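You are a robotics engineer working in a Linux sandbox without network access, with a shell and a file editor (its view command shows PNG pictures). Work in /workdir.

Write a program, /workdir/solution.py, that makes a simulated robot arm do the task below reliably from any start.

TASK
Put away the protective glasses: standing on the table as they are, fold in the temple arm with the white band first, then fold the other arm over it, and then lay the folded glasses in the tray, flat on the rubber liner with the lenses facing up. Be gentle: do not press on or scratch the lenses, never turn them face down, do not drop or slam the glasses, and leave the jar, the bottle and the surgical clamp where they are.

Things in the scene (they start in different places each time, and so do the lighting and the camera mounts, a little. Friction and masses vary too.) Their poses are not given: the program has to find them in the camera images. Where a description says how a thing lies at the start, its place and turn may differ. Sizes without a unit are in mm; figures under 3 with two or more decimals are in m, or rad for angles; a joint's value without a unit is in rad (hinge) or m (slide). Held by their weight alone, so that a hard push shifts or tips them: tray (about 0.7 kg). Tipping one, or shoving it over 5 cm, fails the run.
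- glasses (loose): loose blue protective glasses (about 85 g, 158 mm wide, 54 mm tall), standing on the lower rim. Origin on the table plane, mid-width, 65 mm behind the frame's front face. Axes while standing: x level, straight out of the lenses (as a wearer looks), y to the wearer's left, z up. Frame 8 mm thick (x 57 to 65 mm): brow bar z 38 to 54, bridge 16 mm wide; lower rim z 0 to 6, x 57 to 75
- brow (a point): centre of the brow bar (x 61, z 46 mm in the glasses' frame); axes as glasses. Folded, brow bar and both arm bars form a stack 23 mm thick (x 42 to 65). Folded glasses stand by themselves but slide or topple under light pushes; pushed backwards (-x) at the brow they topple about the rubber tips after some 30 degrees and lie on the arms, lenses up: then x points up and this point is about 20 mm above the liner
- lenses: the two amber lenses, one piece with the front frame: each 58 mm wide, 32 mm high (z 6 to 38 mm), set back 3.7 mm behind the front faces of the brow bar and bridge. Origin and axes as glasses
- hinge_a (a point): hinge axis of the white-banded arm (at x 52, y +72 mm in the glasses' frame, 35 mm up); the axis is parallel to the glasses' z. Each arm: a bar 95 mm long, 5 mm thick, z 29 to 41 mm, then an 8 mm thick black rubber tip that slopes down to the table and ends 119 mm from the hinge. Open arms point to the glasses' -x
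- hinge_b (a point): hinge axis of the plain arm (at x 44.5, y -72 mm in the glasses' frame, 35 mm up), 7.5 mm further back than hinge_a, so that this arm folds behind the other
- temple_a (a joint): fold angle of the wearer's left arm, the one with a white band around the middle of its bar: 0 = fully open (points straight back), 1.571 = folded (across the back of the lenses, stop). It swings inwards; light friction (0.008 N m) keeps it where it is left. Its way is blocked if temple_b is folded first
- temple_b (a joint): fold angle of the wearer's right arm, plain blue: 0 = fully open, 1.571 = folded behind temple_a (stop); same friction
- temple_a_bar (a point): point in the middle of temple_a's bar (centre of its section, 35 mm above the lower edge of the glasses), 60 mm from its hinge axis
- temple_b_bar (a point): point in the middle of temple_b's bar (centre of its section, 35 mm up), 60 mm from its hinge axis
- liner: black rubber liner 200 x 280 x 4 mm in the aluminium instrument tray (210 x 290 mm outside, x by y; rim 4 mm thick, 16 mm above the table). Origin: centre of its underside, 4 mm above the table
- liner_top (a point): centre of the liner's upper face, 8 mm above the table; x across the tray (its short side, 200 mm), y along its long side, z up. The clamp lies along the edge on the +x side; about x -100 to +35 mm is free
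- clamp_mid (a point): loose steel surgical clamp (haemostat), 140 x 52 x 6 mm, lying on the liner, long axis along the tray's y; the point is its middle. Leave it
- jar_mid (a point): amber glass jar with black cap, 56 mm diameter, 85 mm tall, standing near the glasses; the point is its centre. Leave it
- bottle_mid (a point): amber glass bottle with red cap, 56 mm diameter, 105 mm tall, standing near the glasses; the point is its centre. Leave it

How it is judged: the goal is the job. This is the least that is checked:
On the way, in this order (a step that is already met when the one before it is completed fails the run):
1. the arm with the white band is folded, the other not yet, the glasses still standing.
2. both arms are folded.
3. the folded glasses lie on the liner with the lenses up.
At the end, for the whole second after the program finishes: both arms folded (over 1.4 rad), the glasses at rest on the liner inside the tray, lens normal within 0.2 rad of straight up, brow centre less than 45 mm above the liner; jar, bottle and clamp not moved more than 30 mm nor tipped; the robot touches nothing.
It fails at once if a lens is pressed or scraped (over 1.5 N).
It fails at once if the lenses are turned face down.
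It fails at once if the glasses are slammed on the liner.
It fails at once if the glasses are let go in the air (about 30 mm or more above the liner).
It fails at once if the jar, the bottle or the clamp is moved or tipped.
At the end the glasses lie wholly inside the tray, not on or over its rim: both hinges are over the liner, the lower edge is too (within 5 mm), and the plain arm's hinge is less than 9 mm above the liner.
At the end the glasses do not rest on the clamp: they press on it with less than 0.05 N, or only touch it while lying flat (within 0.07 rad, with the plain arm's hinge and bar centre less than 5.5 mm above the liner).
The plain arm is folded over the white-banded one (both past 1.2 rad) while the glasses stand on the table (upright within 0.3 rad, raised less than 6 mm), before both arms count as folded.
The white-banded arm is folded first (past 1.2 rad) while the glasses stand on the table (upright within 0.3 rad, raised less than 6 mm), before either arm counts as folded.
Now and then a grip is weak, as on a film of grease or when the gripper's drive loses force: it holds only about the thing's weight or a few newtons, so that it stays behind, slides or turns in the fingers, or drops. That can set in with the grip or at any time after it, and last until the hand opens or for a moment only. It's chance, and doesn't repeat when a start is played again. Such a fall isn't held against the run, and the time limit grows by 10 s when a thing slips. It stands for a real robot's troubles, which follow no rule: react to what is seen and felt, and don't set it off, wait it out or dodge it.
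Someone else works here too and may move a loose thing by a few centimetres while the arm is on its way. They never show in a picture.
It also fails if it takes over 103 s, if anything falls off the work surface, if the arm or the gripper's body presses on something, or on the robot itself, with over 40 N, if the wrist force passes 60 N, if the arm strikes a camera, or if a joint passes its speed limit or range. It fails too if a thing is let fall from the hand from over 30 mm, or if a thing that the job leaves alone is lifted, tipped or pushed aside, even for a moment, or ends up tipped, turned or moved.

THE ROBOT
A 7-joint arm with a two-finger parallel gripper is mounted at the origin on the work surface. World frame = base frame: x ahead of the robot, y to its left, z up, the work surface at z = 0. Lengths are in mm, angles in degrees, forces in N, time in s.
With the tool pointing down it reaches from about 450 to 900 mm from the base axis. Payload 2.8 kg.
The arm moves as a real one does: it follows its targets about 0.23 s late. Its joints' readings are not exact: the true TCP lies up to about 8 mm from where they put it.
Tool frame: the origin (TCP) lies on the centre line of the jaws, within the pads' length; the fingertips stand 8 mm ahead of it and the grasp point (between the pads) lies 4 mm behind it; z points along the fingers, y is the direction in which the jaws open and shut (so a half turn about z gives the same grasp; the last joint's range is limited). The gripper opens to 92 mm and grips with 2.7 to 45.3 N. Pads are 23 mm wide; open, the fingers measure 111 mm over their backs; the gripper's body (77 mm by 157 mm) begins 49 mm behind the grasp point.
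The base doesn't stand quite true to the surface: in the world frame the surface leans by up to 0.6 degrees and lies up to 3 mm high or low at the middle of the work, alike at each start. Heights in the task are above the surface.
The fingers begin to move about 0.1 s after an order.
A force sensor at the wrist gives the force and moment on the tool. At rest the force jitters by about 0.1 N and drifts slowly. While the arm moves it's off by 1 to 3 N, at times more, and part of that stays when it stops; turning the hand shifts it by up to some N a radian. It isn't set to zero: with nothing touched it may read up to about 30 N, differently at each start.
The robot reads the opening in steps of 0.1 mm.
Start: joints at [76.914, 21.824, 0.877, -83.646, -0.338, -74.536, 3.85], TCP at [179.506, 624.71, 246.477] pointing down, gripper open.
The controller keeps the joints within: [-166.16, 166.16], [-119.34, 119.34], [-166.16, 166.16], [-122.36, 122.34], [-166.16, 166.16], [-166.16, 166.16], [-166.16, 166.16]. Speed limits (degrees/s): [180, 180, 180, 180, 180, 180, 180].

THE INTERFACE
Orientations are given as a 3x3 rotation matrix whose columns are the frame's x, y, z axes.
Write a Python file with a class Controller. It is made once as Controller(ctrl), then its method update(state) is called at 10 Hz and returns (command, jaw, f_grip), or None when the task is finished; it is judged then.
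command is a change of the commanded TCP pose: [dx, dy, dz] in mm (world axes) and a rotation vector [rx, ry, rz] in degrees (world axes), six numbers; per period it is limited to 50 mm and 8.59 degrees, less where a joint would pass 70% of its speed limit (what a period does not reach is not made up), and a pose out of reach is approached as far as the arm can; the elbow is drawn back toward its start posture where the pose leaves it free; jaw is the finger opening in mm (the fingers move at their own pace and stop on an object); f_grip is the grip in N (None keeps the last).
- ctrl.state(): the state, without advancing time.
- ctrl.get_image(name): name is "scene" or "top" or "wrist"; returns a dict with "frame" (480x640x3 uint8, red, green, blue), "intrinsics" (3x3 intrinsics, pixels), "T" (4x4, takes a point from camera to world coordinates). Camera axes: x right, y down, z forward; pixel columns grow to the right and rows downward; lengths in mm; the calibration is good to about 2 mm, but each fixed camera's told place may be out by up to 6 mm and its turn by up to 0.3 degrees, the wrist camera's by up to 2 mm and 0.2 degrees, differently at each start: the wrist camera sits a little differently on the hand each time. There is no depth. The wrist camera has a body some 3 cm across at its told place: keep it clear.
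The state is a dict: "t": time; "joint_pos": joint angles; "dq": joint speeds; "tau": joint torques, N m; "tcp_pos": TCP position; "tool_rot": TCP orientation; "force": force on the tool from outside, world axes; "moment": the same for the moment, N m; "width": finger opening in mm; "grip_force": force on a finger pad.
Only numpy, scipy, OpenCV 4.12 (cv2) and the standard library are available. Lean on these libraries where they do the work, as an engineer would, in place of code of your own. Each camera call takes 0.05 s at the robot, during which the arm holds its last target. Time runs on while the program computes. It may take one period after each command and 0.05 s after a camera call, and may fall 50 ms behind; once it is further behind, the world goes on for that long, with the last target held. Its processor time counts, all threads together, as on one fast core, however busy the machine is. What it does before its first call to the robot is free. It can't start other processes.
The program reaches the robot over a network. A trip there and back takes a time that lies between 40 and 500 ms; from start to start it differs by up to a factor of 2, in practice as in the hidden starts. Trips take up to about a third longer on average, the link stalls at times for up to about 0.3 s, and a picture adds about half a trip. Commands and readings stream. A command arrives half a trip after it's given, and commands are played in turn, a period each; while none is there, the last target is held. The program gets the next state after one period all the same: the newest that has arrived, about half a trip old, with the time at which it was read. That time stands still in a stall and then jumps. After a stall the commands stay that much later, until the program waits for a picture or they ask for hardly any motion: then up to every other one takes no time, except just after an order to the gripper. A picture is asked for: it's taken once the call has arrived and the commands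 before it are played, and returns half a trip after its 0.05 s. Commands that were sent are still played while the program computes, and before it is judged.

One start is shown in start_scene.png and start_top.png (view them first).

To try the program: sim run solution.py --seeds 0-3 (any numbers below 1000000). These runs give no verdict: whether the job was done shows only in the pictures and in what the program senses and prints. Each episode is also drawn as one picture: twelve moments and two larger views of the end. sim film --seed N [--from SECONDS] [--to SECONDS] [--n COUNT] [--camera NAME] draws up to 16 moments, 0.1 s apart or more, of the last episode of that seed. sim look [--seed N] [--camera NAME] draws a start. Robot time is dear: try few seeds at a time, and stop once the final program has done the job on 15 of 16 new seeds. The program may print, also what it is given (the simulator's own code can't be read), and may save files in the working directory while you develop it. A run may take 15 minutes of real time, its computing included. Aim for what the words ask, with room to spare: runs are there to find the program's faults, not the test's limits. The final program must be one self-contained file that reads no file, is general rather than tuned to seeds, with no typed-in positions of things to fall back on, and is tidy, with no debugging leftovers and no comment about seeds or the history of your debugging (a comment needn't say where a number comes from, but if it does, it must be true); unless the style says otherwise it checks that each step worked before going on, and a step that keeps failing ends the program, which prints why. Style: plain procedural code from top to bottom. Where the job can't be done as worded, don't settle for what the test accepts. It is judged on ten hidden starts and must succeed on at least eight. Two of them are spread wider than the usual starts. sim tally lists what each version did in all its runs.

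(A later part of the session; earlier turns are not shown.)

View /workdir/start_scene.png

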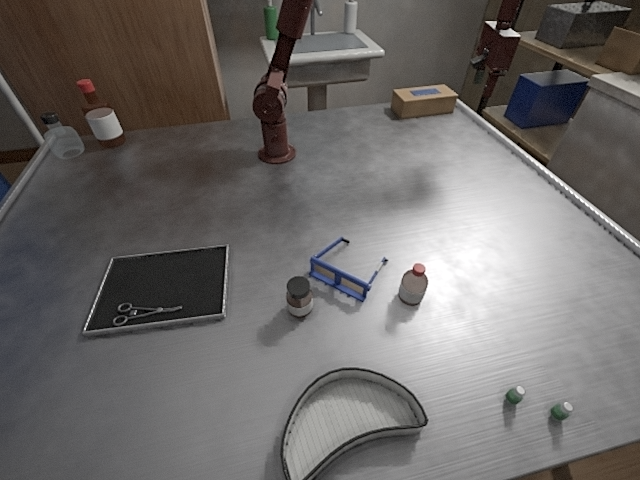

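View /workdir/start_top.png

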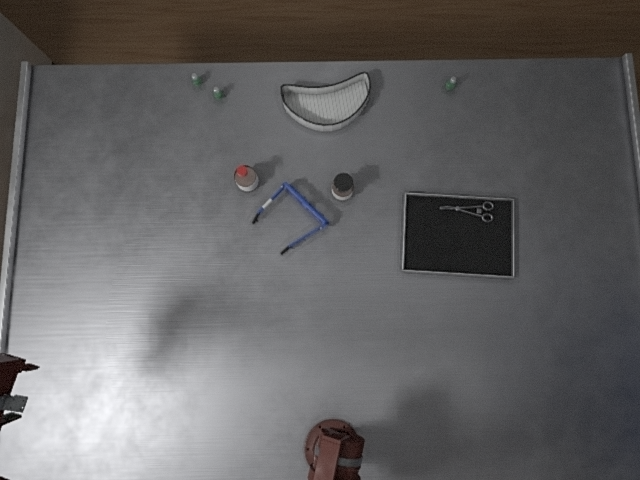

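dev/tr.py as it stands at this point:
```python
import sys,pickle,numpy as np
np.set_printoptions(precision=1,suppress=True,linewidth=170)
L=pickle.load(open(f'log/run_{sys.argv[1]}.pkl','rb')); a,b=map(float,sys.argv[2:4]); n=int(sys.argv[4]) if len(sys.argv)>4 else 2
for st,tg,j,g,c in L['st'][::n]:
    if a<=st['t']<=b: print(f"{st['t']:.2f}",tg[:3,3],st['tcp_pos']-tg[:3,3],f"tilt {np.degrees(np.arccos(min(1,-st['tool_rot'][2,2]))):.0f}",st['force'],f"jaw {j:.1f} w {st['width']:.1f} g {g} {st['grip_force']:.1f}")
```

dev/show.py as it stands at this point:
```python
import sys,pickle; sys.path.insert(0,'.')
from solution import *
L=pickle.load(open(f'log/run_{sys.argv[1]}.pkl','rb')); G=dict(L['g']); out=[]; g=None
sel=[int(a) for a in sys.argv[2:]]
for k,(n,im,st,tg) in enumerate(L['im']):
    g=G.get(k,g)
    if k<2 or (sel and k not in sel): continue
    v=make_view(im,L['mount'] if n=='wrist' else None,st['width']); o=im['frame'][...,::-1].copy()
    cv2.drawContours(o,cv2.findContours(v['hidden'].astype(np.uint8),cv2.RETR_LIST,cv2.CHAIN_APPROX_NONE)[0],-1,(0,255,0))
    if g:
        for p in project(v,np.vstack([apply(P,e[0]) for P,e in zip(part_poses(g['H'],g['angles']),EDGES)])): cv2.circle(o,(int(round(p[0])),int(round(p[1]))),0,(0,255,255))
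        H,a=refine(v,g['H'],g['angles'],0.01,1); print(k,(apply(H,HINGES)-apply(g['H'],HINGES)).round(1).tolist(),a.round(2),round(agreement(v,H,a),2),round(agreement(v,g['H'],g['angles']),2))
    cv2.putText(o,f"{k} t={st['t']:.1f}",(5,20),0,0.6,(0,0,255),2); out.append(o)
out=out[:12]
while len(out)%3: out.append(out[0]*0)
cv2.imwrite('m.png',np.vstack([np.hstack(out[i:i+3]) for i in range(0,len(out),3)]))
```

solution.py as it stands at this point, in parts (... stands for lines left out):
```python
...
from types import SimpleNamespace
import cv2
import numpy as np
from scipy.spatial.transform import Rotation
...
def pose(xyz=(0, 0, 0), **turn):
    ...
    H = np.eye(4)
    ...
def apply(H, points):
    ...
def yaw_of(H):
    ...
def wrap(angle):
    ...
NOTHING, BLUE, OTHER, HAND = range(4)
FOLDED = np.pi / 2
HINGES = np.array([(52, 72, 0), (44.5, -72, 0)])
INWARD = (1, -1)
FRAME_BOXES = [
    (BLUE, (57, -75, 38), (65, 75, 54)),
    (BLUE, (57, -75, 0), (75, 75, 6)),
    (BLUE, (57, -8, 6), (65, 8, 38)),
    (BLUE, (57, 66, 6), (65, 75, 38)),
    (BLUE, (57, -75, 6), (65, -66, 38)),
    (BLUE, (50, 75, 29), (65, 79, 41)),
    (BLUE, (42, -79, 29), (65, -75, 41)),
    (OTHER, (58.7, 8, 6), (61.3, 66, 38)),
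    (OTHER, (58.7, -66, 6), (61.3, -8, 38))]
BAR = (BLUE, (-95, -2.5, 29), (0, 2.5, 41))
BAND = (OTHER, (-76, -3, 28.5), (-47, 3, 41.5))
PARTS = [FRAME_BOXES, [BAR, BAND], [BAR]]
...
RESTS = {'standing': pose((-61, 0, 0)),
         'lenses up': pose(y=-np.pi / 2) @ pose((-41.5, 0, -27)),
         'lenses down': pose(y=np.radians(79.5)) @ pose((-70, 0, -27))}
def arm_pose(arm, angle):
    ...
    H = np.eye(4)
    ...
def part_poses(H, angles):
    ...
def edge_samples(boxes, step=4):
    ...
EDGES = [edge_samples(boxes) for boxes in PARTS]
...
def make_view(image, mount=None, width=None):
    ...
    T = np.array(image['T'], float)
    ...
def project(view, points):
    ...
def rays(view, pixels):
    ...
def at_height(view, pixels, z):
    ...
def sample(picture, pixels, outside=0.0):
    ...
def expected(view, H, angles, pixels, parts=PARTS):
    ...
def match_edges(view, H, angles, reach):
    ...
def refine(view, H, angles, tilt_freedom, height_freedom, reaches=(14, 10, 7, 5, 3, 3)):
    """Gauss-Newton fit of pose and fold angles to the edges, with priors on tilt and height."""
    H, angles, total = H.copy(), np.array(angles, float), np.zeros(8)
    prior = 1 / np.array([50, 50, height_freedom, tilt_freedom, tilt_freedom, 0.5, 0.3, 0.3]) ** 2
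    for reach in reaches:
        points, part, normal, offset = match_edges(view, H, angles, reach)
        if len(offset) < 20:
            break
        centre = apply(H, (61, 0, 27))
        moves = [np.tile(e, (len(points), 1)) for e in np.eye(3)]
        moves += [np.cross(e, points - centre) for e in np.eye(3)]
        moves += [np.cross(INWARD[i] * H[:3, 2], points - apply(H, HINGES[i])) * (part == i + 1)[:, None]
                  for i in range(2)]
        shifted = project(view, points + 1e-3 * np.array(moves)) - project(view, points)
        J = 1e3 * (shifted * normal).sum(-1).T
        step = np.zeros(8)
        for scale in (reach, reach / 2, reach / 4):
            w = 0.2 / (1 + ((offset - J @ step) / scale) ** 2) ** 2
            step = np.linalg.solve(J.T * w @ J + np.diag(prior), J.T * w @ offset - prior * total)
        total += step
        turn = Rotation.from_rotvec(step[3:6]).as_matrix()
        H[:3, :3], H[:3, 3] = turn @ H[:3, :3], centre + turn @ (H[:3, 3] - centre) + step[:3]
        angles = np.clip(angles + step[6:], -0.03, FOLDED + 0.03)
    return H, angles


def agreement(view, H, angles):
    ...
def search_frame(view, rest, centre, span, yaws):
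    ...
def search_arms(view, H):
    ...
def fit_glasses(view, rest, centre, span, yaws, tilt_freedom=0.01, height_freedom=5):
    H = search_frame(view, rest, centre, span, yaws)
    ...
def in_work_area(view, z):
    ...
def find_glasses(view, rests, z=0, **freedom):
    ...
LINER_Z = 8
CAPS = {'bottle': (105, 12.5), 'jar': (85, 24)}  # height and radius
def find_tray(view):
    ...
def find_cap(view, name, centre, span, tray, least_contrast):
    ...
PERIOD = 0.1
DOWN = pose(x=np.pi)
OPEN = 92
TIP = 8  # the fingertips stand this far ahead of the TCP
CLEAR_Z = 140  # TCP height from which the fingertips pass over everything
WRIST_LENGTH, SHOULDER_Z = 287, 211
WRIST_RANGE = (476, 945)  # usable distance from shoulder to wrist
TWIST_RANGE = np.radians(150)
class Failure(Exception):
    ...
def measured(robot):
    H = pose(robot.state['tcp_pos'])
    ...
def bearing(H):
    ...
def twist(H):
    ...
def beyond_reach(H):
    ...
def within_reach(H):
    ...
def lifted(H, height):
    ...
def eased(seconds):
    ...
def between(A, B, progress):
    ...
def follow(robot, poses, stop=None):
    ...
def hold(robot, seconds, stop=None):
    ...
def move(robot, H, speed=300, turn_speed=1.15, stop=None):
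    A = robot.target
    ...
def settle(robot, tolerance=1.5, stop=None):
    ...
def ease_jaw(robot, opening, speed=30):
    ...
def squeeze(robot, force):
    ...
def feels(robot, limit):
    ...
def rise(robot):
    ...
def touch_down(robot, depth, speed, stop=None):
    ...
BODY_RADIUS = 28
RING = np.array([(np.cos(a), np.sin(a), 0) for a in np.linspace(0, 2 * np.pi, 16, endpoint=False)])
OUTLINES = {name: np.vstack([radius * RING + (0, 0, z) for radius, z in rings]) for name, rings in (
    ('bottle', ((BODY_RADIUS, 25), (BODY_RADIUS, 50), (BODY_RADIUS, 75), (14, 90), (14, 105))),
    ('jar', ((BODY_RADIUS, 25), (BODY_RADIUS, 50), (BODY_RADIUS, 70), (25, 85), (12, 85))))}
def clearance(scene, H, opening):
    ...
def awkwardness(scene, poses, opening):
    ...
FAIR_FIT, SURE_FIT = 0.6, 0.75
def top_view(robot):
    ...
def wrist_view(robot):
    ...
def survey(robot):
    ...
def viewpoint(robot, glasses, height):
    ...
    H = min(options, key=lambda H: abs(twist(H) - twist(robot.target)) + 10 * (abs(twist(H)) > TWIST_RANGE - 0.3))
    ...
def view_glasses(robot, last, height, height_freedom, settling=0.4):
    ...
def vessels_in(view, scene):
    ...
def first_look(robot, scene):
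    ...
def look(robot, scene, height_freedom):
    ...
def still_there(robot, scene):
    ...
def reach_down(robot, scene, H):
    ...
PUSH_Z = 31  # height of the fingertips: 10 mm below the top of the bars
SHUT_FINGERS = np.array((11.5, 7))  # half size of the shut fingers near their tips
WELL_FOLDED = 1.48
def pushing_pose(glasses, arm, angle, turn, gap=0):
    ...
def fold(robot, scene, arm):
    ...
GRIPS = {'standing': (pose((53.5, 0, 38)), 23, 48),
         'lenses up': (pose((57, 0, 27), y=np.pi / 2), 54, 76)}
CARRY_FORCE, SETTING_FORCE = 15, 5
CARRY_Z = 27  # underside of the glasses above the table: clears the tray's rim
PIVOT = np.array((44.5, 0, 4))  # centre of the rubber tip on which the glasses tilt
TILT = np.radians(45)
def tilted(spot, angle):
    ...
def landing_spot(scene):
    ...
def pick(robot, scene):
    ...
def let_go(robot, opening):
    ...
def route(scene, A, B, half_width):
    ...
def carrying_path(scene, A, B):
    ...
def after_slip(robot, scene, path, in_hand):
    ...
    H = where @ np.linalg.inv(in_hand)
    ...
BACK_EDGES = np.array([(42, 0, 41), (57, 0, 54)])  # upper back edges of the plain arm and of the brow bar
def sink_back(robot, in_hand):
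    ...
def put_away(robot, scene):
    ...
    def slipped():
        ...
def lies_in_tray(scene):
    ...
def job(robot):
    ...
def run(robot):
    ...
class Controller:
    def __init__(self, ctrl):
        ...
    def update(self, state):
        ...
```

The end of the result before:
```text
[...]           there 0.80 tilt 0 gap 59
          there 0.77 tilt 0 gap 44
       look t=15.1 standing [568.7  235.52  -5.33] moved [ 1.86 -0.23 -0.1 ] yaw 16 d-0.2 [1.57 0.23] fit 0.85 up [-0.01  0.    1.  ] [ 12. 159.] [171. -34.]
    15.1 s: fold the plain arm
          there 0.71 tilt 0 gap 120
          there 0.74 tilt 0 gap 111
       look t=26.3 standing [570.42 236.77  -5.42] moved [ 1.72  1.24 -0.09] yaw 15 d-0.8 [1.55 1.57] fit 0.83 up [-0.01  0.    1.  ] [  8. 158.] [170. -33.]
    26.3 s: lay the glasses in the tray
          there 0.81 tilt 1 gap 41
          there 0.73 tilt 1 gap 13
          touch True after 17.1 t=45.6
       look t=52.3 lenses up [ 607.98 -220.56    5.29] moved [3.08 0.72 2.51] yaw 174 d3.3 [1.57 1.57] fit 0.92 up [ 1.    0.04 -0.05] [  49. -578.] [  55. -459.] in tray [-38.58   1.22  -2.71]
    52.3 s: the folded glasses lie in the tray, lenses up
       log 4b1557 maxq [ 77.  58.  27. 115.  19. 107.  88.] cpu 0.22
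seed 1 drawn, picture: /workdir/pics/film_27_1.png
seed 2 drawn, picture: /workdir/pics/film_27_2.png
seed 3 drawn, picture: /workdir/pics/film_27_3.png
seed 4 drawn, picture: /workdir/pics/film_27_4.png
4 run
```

```bash
cd /workdir; python3 dev/tr.py 4b1557 28 53 2 | awk '$1<35 || $1>43'; python3 dev/show.py 4b1557
```

View /workdir/m.png

View /workdir/pics/film_27_4.png

```text
28.09 [563.7 234.8  67.7] [-0.   0.7 16.4] tilt 1 [-15.6  -1.   -4.9] jaw 48.0 w 48.0 g 5 0.0
28.28 [563.7 234.8  67.1] [-0.1  0.2  4.7] tilt 1 [-15.8  -1.9  -4.9] jaw 48.0 w 48.0 g 5 0.0
28.76 [563.7 234.8  62.7] [0.1 0.1 5.2] tilt 1 [-15.7  -1.7  -4.8] jaw 48.0 w 48.0 g 5 0.0
28.97 [563.7 234.8  55.6] [ 0.1  0.2 11.8] tilt 1 [-16.   -1.6  -4.6] jaw 48.0 w 48.0 g 5 0.0
29.16 [563.7 234.8  48.4] [ 0.   0.2 16. ] tilt 1 [-15.7  -1.3  -4.6] jaw 48.0 w 48.0 g 5 0.0
29.37 [563.7 234.8  41.2] [-0.   0.2 16.8] tilt 1 [-15.6  -1.9  -4.8] jaw 48.0 w 48.0 g 5 0.0
29.57 [563.7 234.8  34.9] [-0.   0.2 15.9] tilt 1 [-15.9  -2.1  -4.7] jaw 48.0 w 48.0 g 5 0.0
29.74 [563.7 234.8  32.7] [ 0.   0.1 12.2] tilt 1 [-15.9  -1.8  -4.6] jaw 48.0 w 48.0 g 5 0.0
29.98 [563.7 234.8  32.7] [-0.   0.1  4.6] tilt 1 [-15.3  -1.8  -4.6] jaw 48.0 w 48.0 g 5 0.0
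30.17 [563.7 234.8  32.7] [-0.   0.1  1.2] tilt 1 [-15.8  -1.7  -4.7] jaw 47.2 w 48.0 g 5 0.0
30.62 [563.7 234.8  32.7] [0.1 0.1 0.1] tilt 1 [-15.6  -1.4  -5. ] jaw 41.5 w 48.0 g 5 0.0
30.83 [563.7 234.8  32.7] [0.  0.1 0. ] tilt 1 [-15.7  -1.3  -4.9] jaw 34.0 w 45.6 g 5 0.0
31.02 [563.7 234.8  32.7] [0.  0.1 0. ] tilt 1 [-15.7  -1.3  -5. ] jaw 26.6 w 39.1 g 5 0.0
31.24 [563.7 234.8  32.7] [0.  0.1 0. ] tilt 1 [-15.7  -1.4  -5. ] jaw 20.8 w 31.3 g 5 0.0
31.43 [563.7 234.8  32.7] [-0.3 -0.1 -0. ] tilt 1 [-15.7  -1.3  -5.2] jaw 0.0 w 24.3 g 5 0.1
31.63 [563.7 234.8  32.7] [-0.7 -0.2  0. ] tilt 1 [-16.   -1.8  -4.3] jaw 0.0 w 22.7 g 15 5.0
31.84 [563.7 234.8  35.1] [-0.5 -0.2 -2.4] tilt 1 [-16.5  -2.1  -3.8] jaw 0.0 w 22.0 g 15 15.0
32.04 [563.7 234.8  41.3] [-0.1 -0.1 -8.6] tilt 1 [-16.1  -1.9  -4.1] jaw 0.0 w 22.0 g 15 15.0
32.24 [563.7 234.8  47.9] [ -0.1  -0.1 -15.2] tilt 1 [-15.9  -1.9  -5.6] jaw 0.0 w 22.0 g 15 15.0
32.44 [563.7 234.8  54.5] [ -1.3  -0.6 -17.8] tilt 1 [-16.   -1.6  -6.2] jaw 0.0 w 22.0 g 15 15.0
32.63 [563.7 234.8  59.3] [ -0.5  -0.2 -15.1] tilt 1 [-16.   -1.5  -5.5] jaw 0.0 w 22.0 g 15 15.0
32.84 [563.7 234.8  59.9] [-0.1  0.1 -8.2] tilt 1 [-16.1  -1.6  -5.7] jaw 0.0 w 22.0 g 15 15.0
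33.04 [563.7 234.8  59.9] [ 0.1  0.2 -2.7] tilt 1 [-15.7  -2.   -5.9] jaw 0.0 w 22.0 g 15 15.0
33.24 [563.6 234.1  59.9] [ 0.2  0.8 -0.6] tilt 1 [-15.7  -1.6  -5.8] jaw 0.0 w 22.0 g 15 15.0
33.44 [562.5 228.8  59.9] [ 1.2  6.1 -0.1] tilt 1 [-15.7  -1.6  -5.9] jaw 0.0 w 22.0 g 15 15.0
33.62 [560.5 218.1  59.9] [ 3.4 16.4  0.1] tilt 1 [-15.9  -1.5  -5.9] jaw 0.0 w 22.0 g 15 15.0
33.83 [557.8 202.6  59.9] [ 6.7 28.9  1.3] tilt 1 [-15.5  -1.   -5.9] jaw 0.0 w 22.0 g 15 15.0
33.84 [554.9 182.4  59.9] [ 9.6 48.8  1.3] tilt 1 [-15.1  -0.8  -5.9] jaw 0.0 w 22.0 g 15 15.0
34.24 [552.2 158.1  59.9] [ 7.7 55.   0.2] tilt 1 [-15.8  -1.6  -5.8] jaw 0.0 w 22.0 g 15 15.0
34.42 [550.4 130.6  59.9] [ 7.6 72.8  0.1] tilt 1 [-16.9  -2.   -6.5] jaw 0.0 w 22.0 g 15 15.0
34.63 [549.7 102.8  59.8] [ 5.3 82.2  0.1] tilt 1 [-15.6  -1.7  -4.9] jaw 0.0 w 22.0 g 15 15.0
34.84 [550.2  75.3  59.8] [ 2.1 85.4  0.2] tilt 1 [-17.2  -0.5  -6.4] jaw 0.0 w 22.0 g 15 15.0
43.02 [ 599.6 -220.4   38.2] [0.1 0.1 2.7] tilt 45 [-14.   -0.   -6.3] jaw 0.0 w 22.7 g 5 5.0
43.24 [ 599.6 -220.4   37.4] [0.1 0.1 2.7] tilt 45 [-14.1   0.1  -6.6] jaw 0.0 w 22.7 g 5 5.0
43.44 [ 599.6 -220.4   36.6] [0.1 0.  2.9] tilt 45 [-14.2   0.1  -6.4] jaw 0.0 w 22.7 g 5 5.0
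43.64 [ 599.6 -220.4   35.8] [0.2 0.  3.1] tilt 45 [-14.1   0.2  -6.3] jaw 0.0 w 22.7 g 5 5.0
43.83 [ 599.6 -220.4   35. ] [0.3 0.  3.4] tilt 45 [-13.9   0.1  -6.4] jaw 0.0 w 22.7 g 5 5.0
44.04 [ 599.6 -220.4   34.2] [ 0.3 -0.   3.7] tilt 45 [-14.    0.3  -6.4] jaw 0.0 w 22.7 g 5 5.0
44.24 [ 599.6 -220.4   33.4] [0.2 0.  3.2] tilt 45 [-14.2   0.2  -6.8] jaw 0.0 w 22.7 g 5 5.0
44.42 [ 599.6 -220.4   32.6] [0.1 0.1 2.8] tilt 45 [-14.2   0.3  -6.5] jaw 0.0 w 22.7 g 5 5.0
44.62 [ 599.6 -220.4   31.8] [0.  0.1 2.6] tilt 45 [-14.    0.2  -6.2] jaw 0.0 w 22.7 g 5 5.0
44.83 [ 599.6 -220.4   31. ] [0.  0.1 2.5] tilt 45 [-13.9   0.1  -6.4] jaw 0.0 w 22.7 g 5 5.0
45.02 [ 599.6 -220.4   30.2] [0.  0.1 2.6] tilt 45 [-14.3   0.2  -6.4] jaw 0.0 w 22.7 g 5 5.0
45.24 [ 599.6 -220.4   29.4] [0.  0.1 2.5] tilt 45 [-14.3  -0.   -6.2] jaw 0.0 w 22.7 g 5 5.0
45.44 [ 599.6 -220.4   28.6] [0.1 0.2 2.7] tilt 45 [-14.3   0.3  -5.4] jaw 0.0 w 22.7 g 5 5.0
45.64 [ 598.4 -220.2   29.9] [1.3 0.2 0.7] tilt 45 [-14.4   1.   -4.4] jaw 24.1 w 22.7 g 5 5.0
45.82 [ 598.5 -220.2   29.8] [ 1.3  0.4 -0. ] tilt 45 [-14.3   1.5  -3. ] jaw 24.8 w 22.8 g 5 5.0
46.04 [ 598.5 -220.2   29.6] [ 0.6 -0.2 -1. ] tilt 45 [-14.2  -0.3  -5.6] jaw 26.3 w 24.0 g 5 0.1
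46.24 [ 598.5 -220.2   29.4] [-0.7 -0.4 -2.1] tilt 45 [-14.3   0.1  -5.7] jaw 28.4 w 24.9 g 5 0.1
46.42 [ 598.3 -220.2   28.9] [-0.2 -0.4 -0.4] tilt 44 [-14.   -0.1  -6.3] jaw 31.2 w 26.2 g 5 0.1
46.64 [ 598.  -220.1   28.2] [0.7 0.4 1. ] tilt 43 [-14.    0.1  -6. ] jaw 34.5 w 28.5 g 5 0.1
46.81 [ 597.4 -220.    27.2] [1.4 0.7 1.9] tilt 42 [-13.7   0.5  -5.8] jaw 38.4 w 30.8 g 5 0.1
47.02 [ 596.6 -219.9   26. ] [1.8 0.2 2.7] tilt 40 [-13.6   0.   -6. ] jaw 42.3 w 34.2 g 5 0.1
47.23 [ 595.6 -219.7   24.5] [ 2.2 -0.2  3.3] tilt 37 [-14.1   0.   -5.6] jaw 46.2 w 38.1 g 5 0.1
47.44 [ 595.2 -219.6   24.3] [ 1.9 -0.2  2.4] tilt 35 [-13.7   0.4  -5.9] jaw 50.1 w 42.4 g 5 0.1
47.63 [ 594.5 -219.5   24. ] [ 1.8 -0.3  1.6] tilt 33 [-14.   -0.4  -5.6] jaw 54.1 w 45.6 g 5 0.2
47.84 [ 593.7 -219.4   23.5] [ 1.9 -0.4  1. ] tilt 30 [-13.5   0.4  -5.8] jaw 58.0 w 49.6 g 5 0.2
48.04 [ 594.5 -219.5   22.8] [ 0.5 -0.3  1.4] tilt 28 [-14.    0.3  -5.3] jaw 61.9 w 53.5 g 5 0.2
48.24 [ 594.9 -219.6   22. ] [-0.7 -0.3  1.9] tilt 26 [-13.8  -0.3  -5.5] jaw 65.8 w 57.5 g 5 0.2
48.43 [ 595.  -219.6   22. ] [-1.1 -0.4  1.5] tilt 23 [-13.5   0.3  -5.2] jaw 69.8 w 61.3 g 5 0.1
48.60 [ 595.  -219.6   22.6] [-0.8 -0.5  0.3] tilt 21 [-14.5   0.2  -4.9] jaw 73.7 w 64.6 g 5 0.4
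48.83 [ 594.9 -219.6   23.2] [-0.2 -0.3 -0.9] tilt 19 [-14.5  -0.   -4.6] jaw 77.6 w 69.0 g 5 0.3
49.01 [ 596.2 -219.8   23.8] [-1.5  0.1 -1.4] tilt 18 [-15.1  -0.1  -3.9] jaw 81.2 w 72.5 g 5 0.7
49.23 [ 597.6 -220.    24.2] [-3.3  0.5 -1.3] tilt 18 [-15.4   0.4  -3.8] jaw 84.3 w 77.0 g 5 0.8
49.42 [ 598.7 -220.2   24.6] [-5.2  0.7 -1.1] tilt 18 [-16.5   0.6  -1.8] jaw 86.8 w 80.5 g 5 1.7
49.64 [ 599.4 -220.4   24.9] [-7.1  1.  -0.9] tilt 19 [-20.7   2.4   1.3] jaw 88.5 w 83.7 g 5 3.5
49.83 [ 599.9 -220.4   25.1] [-1.6 -0.3  0.1] tilt 18 [-14.1  -0.   -5.3] jaw 89.6 w 86.3 g 5 0.0
50.04 [ 600.1 -220.5   25.1] [-0.8  0.3  0.4] tilt 18 [-14.4  -0.2  -5.3] jaw 90.0 w 88.3 g 5 0.0
50.24 [ 600.1 -220.5   25.1] [-0.2  0.7 -0. ] tilt 18 [-14.2   0.   -5.4] jaw 90.0 w 89.5 g 5 0.0
50.42 [ 600.1 -220.5   29. ] [ 0.1  0.8 -4. ] tilt 18 [-14.2   0.1  -5.7] jaw 90.0 w 90.0 g 5 0.0
50.62 [ 600.1 -220.5   57.2] [  0.3   0.8 -32.1] tilt 18 [-14.2   0.3  -5.6] jaw 90.0 w 90.0 g 5 0.0
50.84 [ 600.1 -220.5   91. ] [ -0.1   0.4 -65.7] tilt 18 [-14.   -0.   -5.7] jaw 90.0 w 90.0 g 5 0.0
51.02 [ 600.1 -220.5  124.8] [ -1.    0.2 -91. ] tilt 18 [-13.5   0.2  -5.8] jaw 90.0 w 90.0 g 5 0.0
51.24 [ 600.1 -220.5  140. ] [  0.2  -0.2 -74.2] tilt 18 [-14.2   0.4  -5.9] jaw 90.0 w 90.0 g 5 0.0
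51.44 [ 605.3 -212.3  140.8] [ -4.8  -8.4 -41.5] tilt 18 [-14.    0.8  -5.6] jaw 92.0 w 90.0 g 5 0.0
51.61 [ 613.2 -199.5  142. ] [-12.6 -21.3 -18.2] tilt 18 [-13.7  -0.1  -5.4] jaw 92.0 w 90.0 g 5 0.0
51.83 [ 618.1 -191.1  142.8] [-15.5 -28.8  -4.5] tilt 16 [-14.   -0.2  -4.6] jaw 92.0 w 91.5 g 5 0.0
52.02 [ 618.1 -191.1  142.8] [-10.3 -21.   -1.6] tilt 11 [-13.2   0.4  -4.8] jaw 92.0 w 91.6 g 5 0.0
52.24 [ 618.1 -191.1  142.8] [-2.3 -6.7  0.7] tilt 4 [-13.9  -0.3  -5.4] jaw 92.0 w 91.6 g 5 0.0
2 [[0.0, 0.0, 0.0], [0.0, 0.0, -0.0]] [0.57 0.22] 0.85 0.84
3 [[2.1, -0.3, -0.2], [-0.2, -0.8, 0.2]] [0.56 0.22] 0.84 0.8
4 [[2.2, -0.7, 0.1], [0.2, -1.2, 0.2]] [0.55 0.22] 0.88 0.77
5 [[0.5, 0.1, -0.3], [0.2, 0.0, -0.3]] [1.57 0.22] 0.86 0.85
6 [[2.6, 0.3, 0.2], [1.5, 0.1, 0.7]] [1.54 0.21] 0.82 0.71
7 [[2.1, -0.7, -0.0], [1.7, -0.8, 0.1]] [1.57 0.22] 0.83 0.74
8 [[0.3, -0.1, -0.2], [-0.0, -0.2, -0.4]] [1.55 1.57] 0.84 0.83
9 [[-0.3, -0.4, -0.2], [-0.4, -0.4, -0.6]] [1.58 1.57] 0.83 0.81
10 [[-0.1, -1.1, -0.6], [-0.4, -1.2, -0.7]] [1.57 1.58] 0.8 0.73
11 [[0.0, -0.0, 0.1], [0.0, 0.0, 0.2]] [1.57 1.57] 0.91 0.92
```

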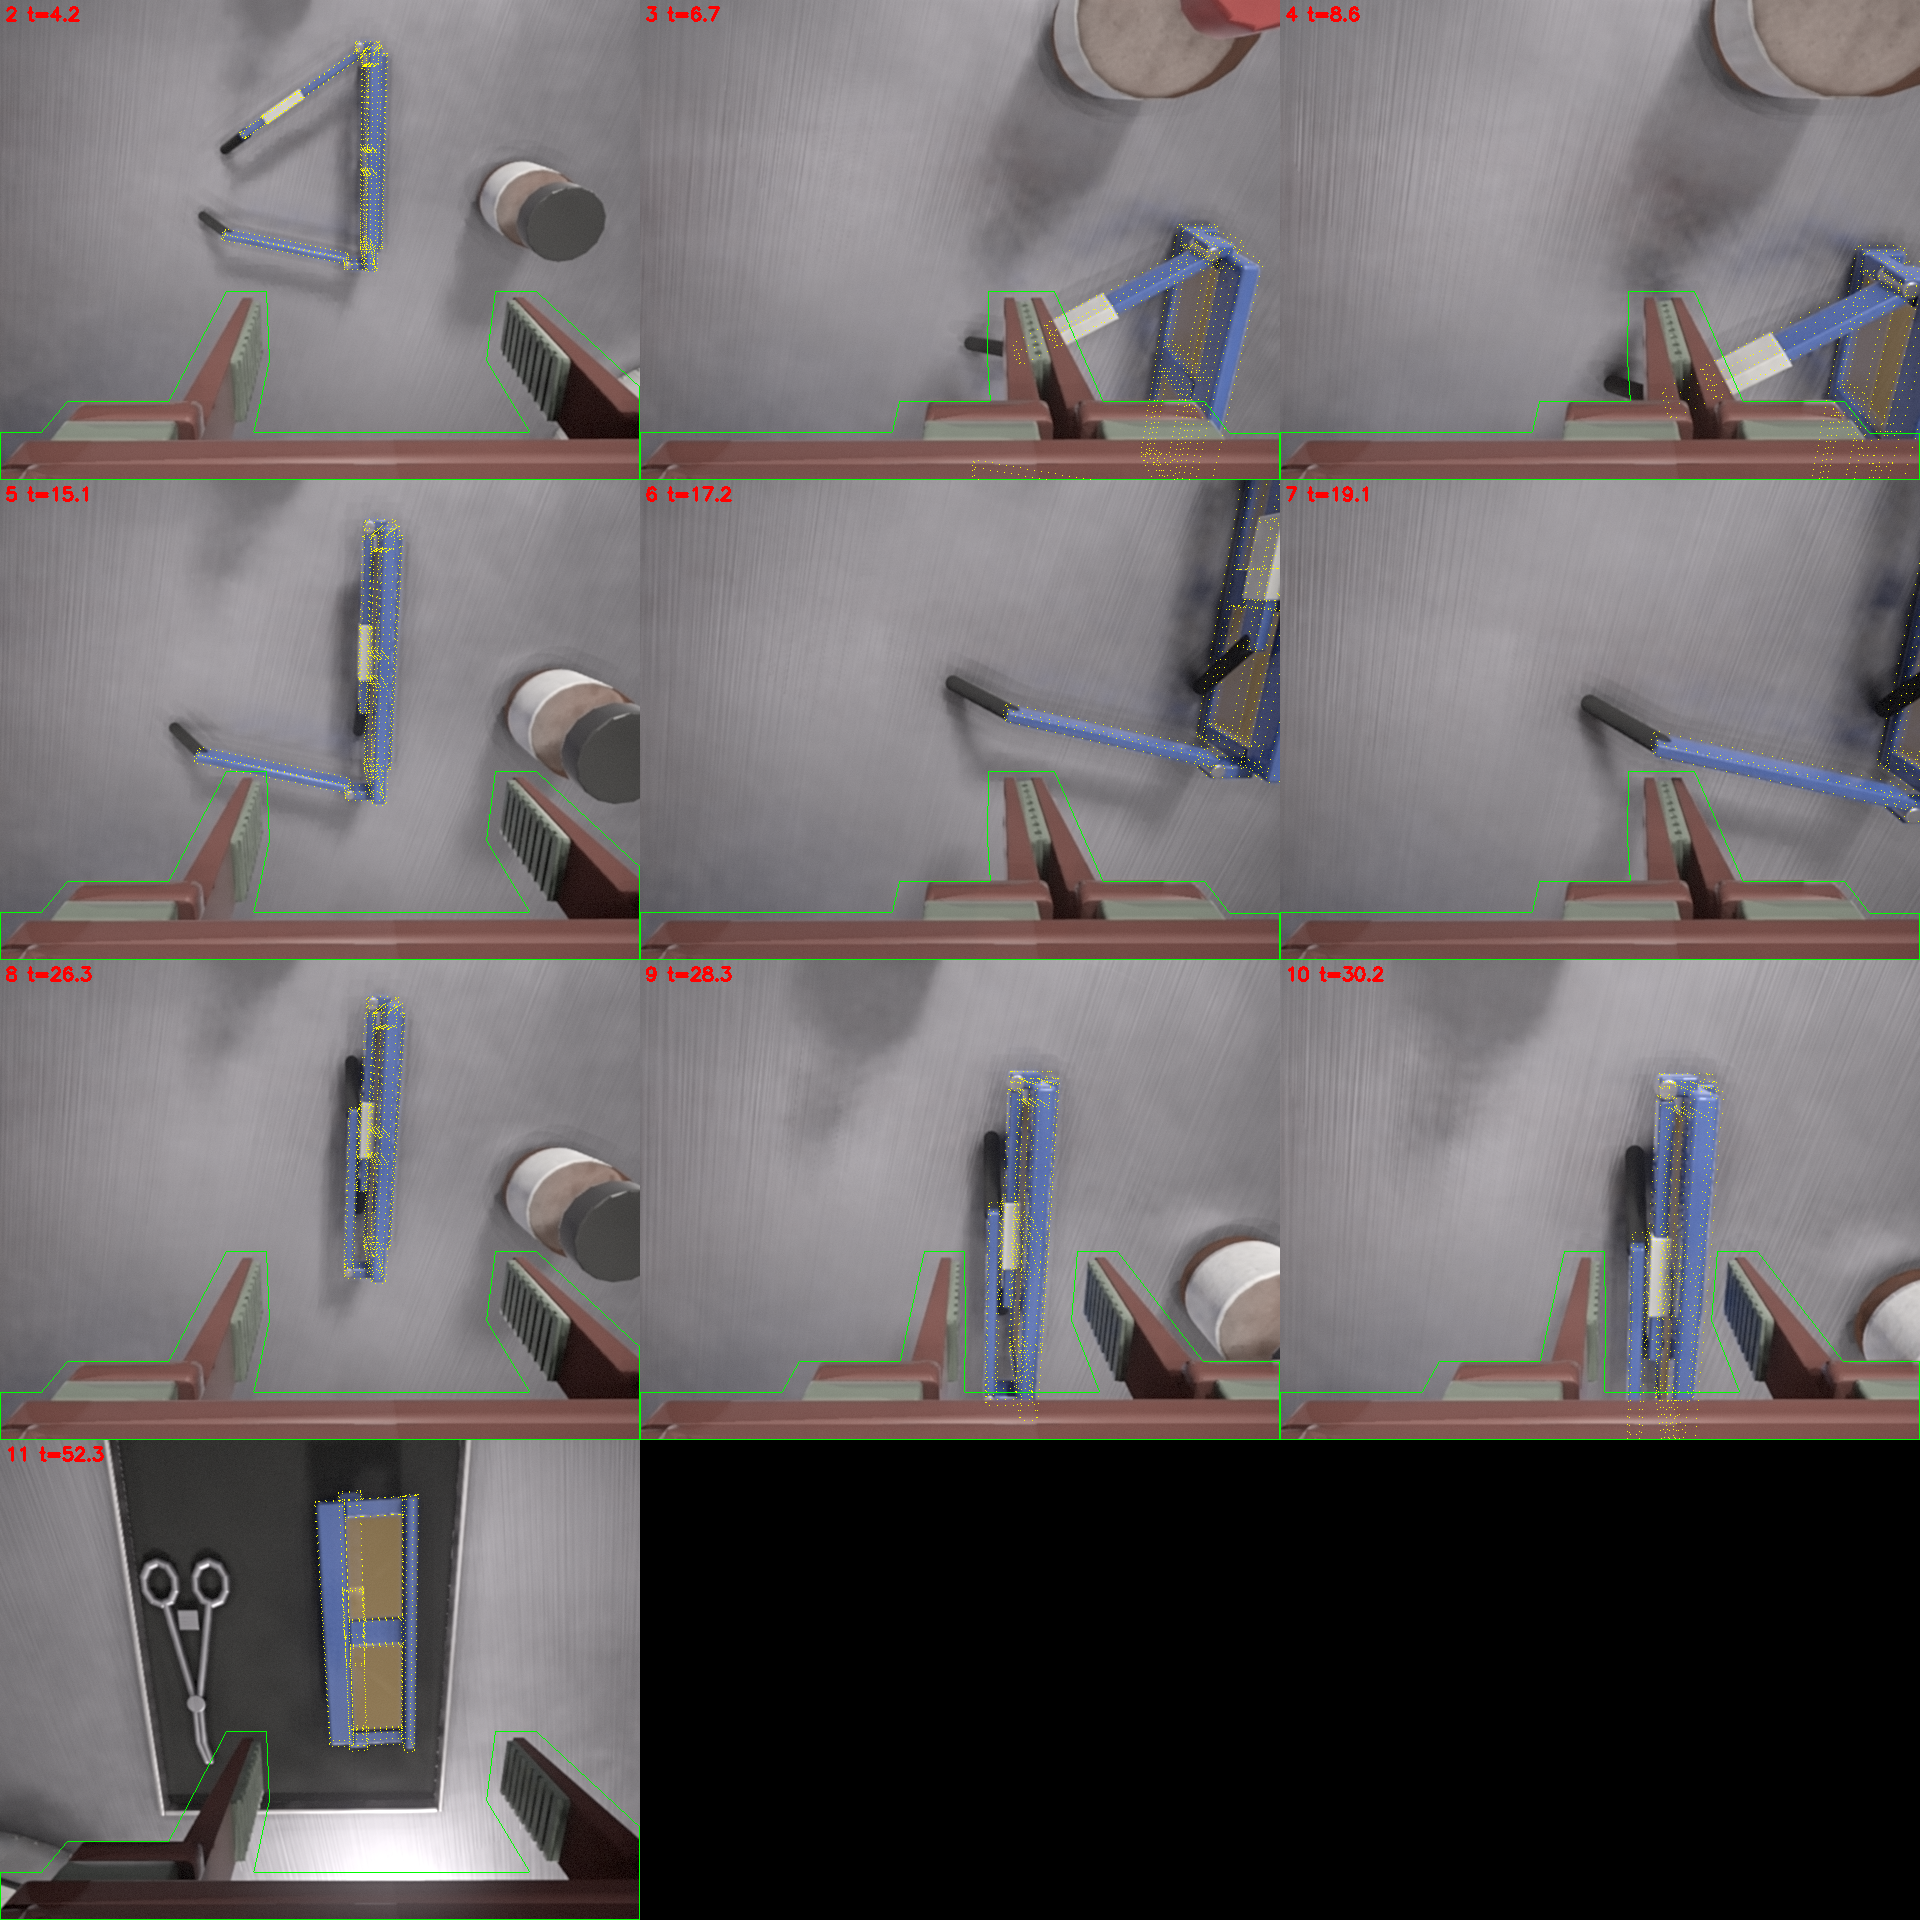

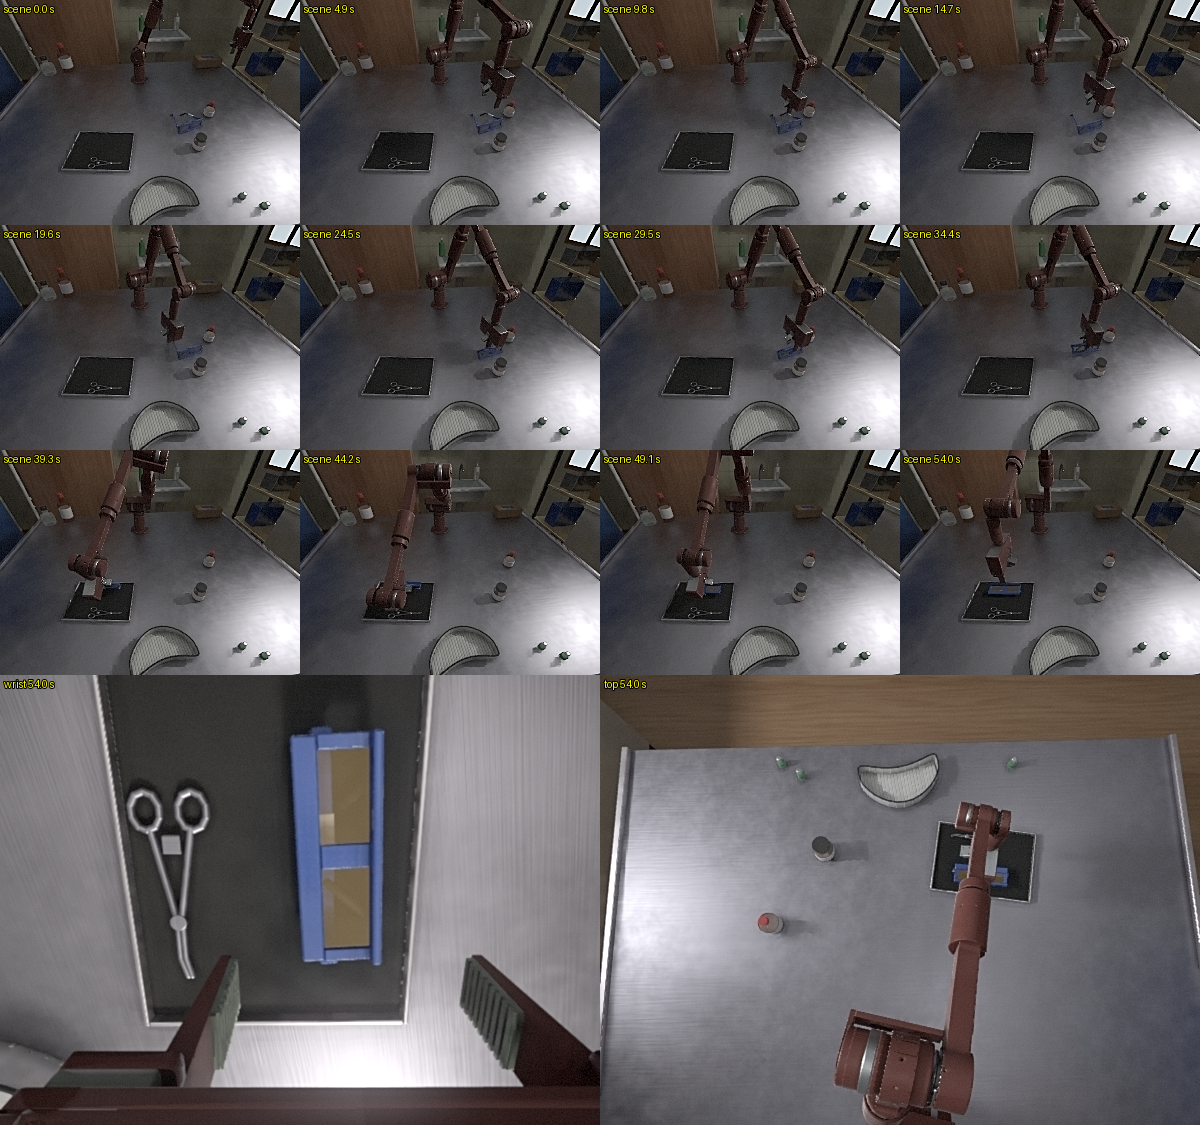

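```bash
cd /workdir; python3 - <<'E'
s=open('solution.py').read()
def rep(a,b):
    global s
    assert s.count(a)==1,a
    s=s.replace(a,b)
rep('''fold angles to the edges, with priors on tilt and height."""''','''fold angles to the edges, with priors on tilt and height.

    A ninth unknown takes up the bleeding of the background, which makes all blue look thinner or thicker.
    """''')
rep("np.array(angles, float), np.zeros(8)","np.array(angles, float), np.zeros(9)")
rep("0.5, 0.3, 0.3])","0.5, 0.3, 0.3, 0.5])")
rep("""        J = 1e3 * (shifted * normal).sum(-1).T
        step = np.zeros(8)
""","""        J = np.c_[1e3 * (shifted * normal).sum(-1).T, np.ones(len(offset))]
        offset, step = offset - total[8], np.zeros(9)
""")
rep("step[6:]","step[6:8]")
open('dev/sol2.py','w').write(s)
E
cat > dev/t5.py <<'E'
import sys,pickle; sys.path[:0]=['.','dev']
import solution as A, sol2 as B, numpy as np
for key in sys.argv[1:]:
  L=pickle.load(open(f'log/run_{key}.pkl','rb')); G=dict(L['g']); g=None; r=[[],[]]
  for k,(n,im,st,tg) in enumerate(L['im']):
    g=G.get(k,g)
    if g is None or n!='wrist': continue
    v=A.make_view(im,L['mount'],st['width'])
    for i,M in enumerate((A,B)):
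      H,a=g['H'],g['angles']
      for _ in range(3): H,a=M.refine(v,H,a,0.004 if g['rest']=='standing' else .1,10,(5,4,3,3))
      r[i].append(f"{'*' if k in G else ' '}{(H@np.linalg.inv(A.RESTS[g['rest']]))[2,3]:5.1f}")
  print(key,*r[0]);print('      ',*r[1])
E
python3 dev/t5.py 25ed36 74aa2d ad1b06 4b1557
```

```text
25ed36 * -5.8  -15.2  -14.8 * -6.2   -3.5   -5.4 * -7.5  -12.7  -18.0 *  8.7
       * -4.5  -14.2  -14.8 * -4.5   -2.9   -4.7 * -5.4   -9.0  -14.3 *  8.8
74aa2d * -2.7   -2.9   -7.3 * -2.7  -15.4  -11.2 * -3.0   -4.0   -3.2 *  6.3
       * -1.7   -0.4   -5.9 * -1.7  -12.9  -10.6 * -1.7   -3.5   -3.2 *  6.0
ad1b06 * -5.1  -11.6  -12.9 * -6.1   -3.8   -3.2 * -5.8  -16.5  -19.9 * 10.6
       * -4.4  -10.3  -15.1 * -4.4   -3.9   -3.3 * -4.1   -8.8  -12.8 * 10.6
4b1557 * -5.2  -13.3   -4.7 * -6.5   -3.5   -5.0 * -8.4   -9.7  -18.6 *  5.4
       * -3.9  -13.4   -4.8 * -4.7   -2.9   -3.8 * -5.4   -8.5  -12.5 *  5.2
```

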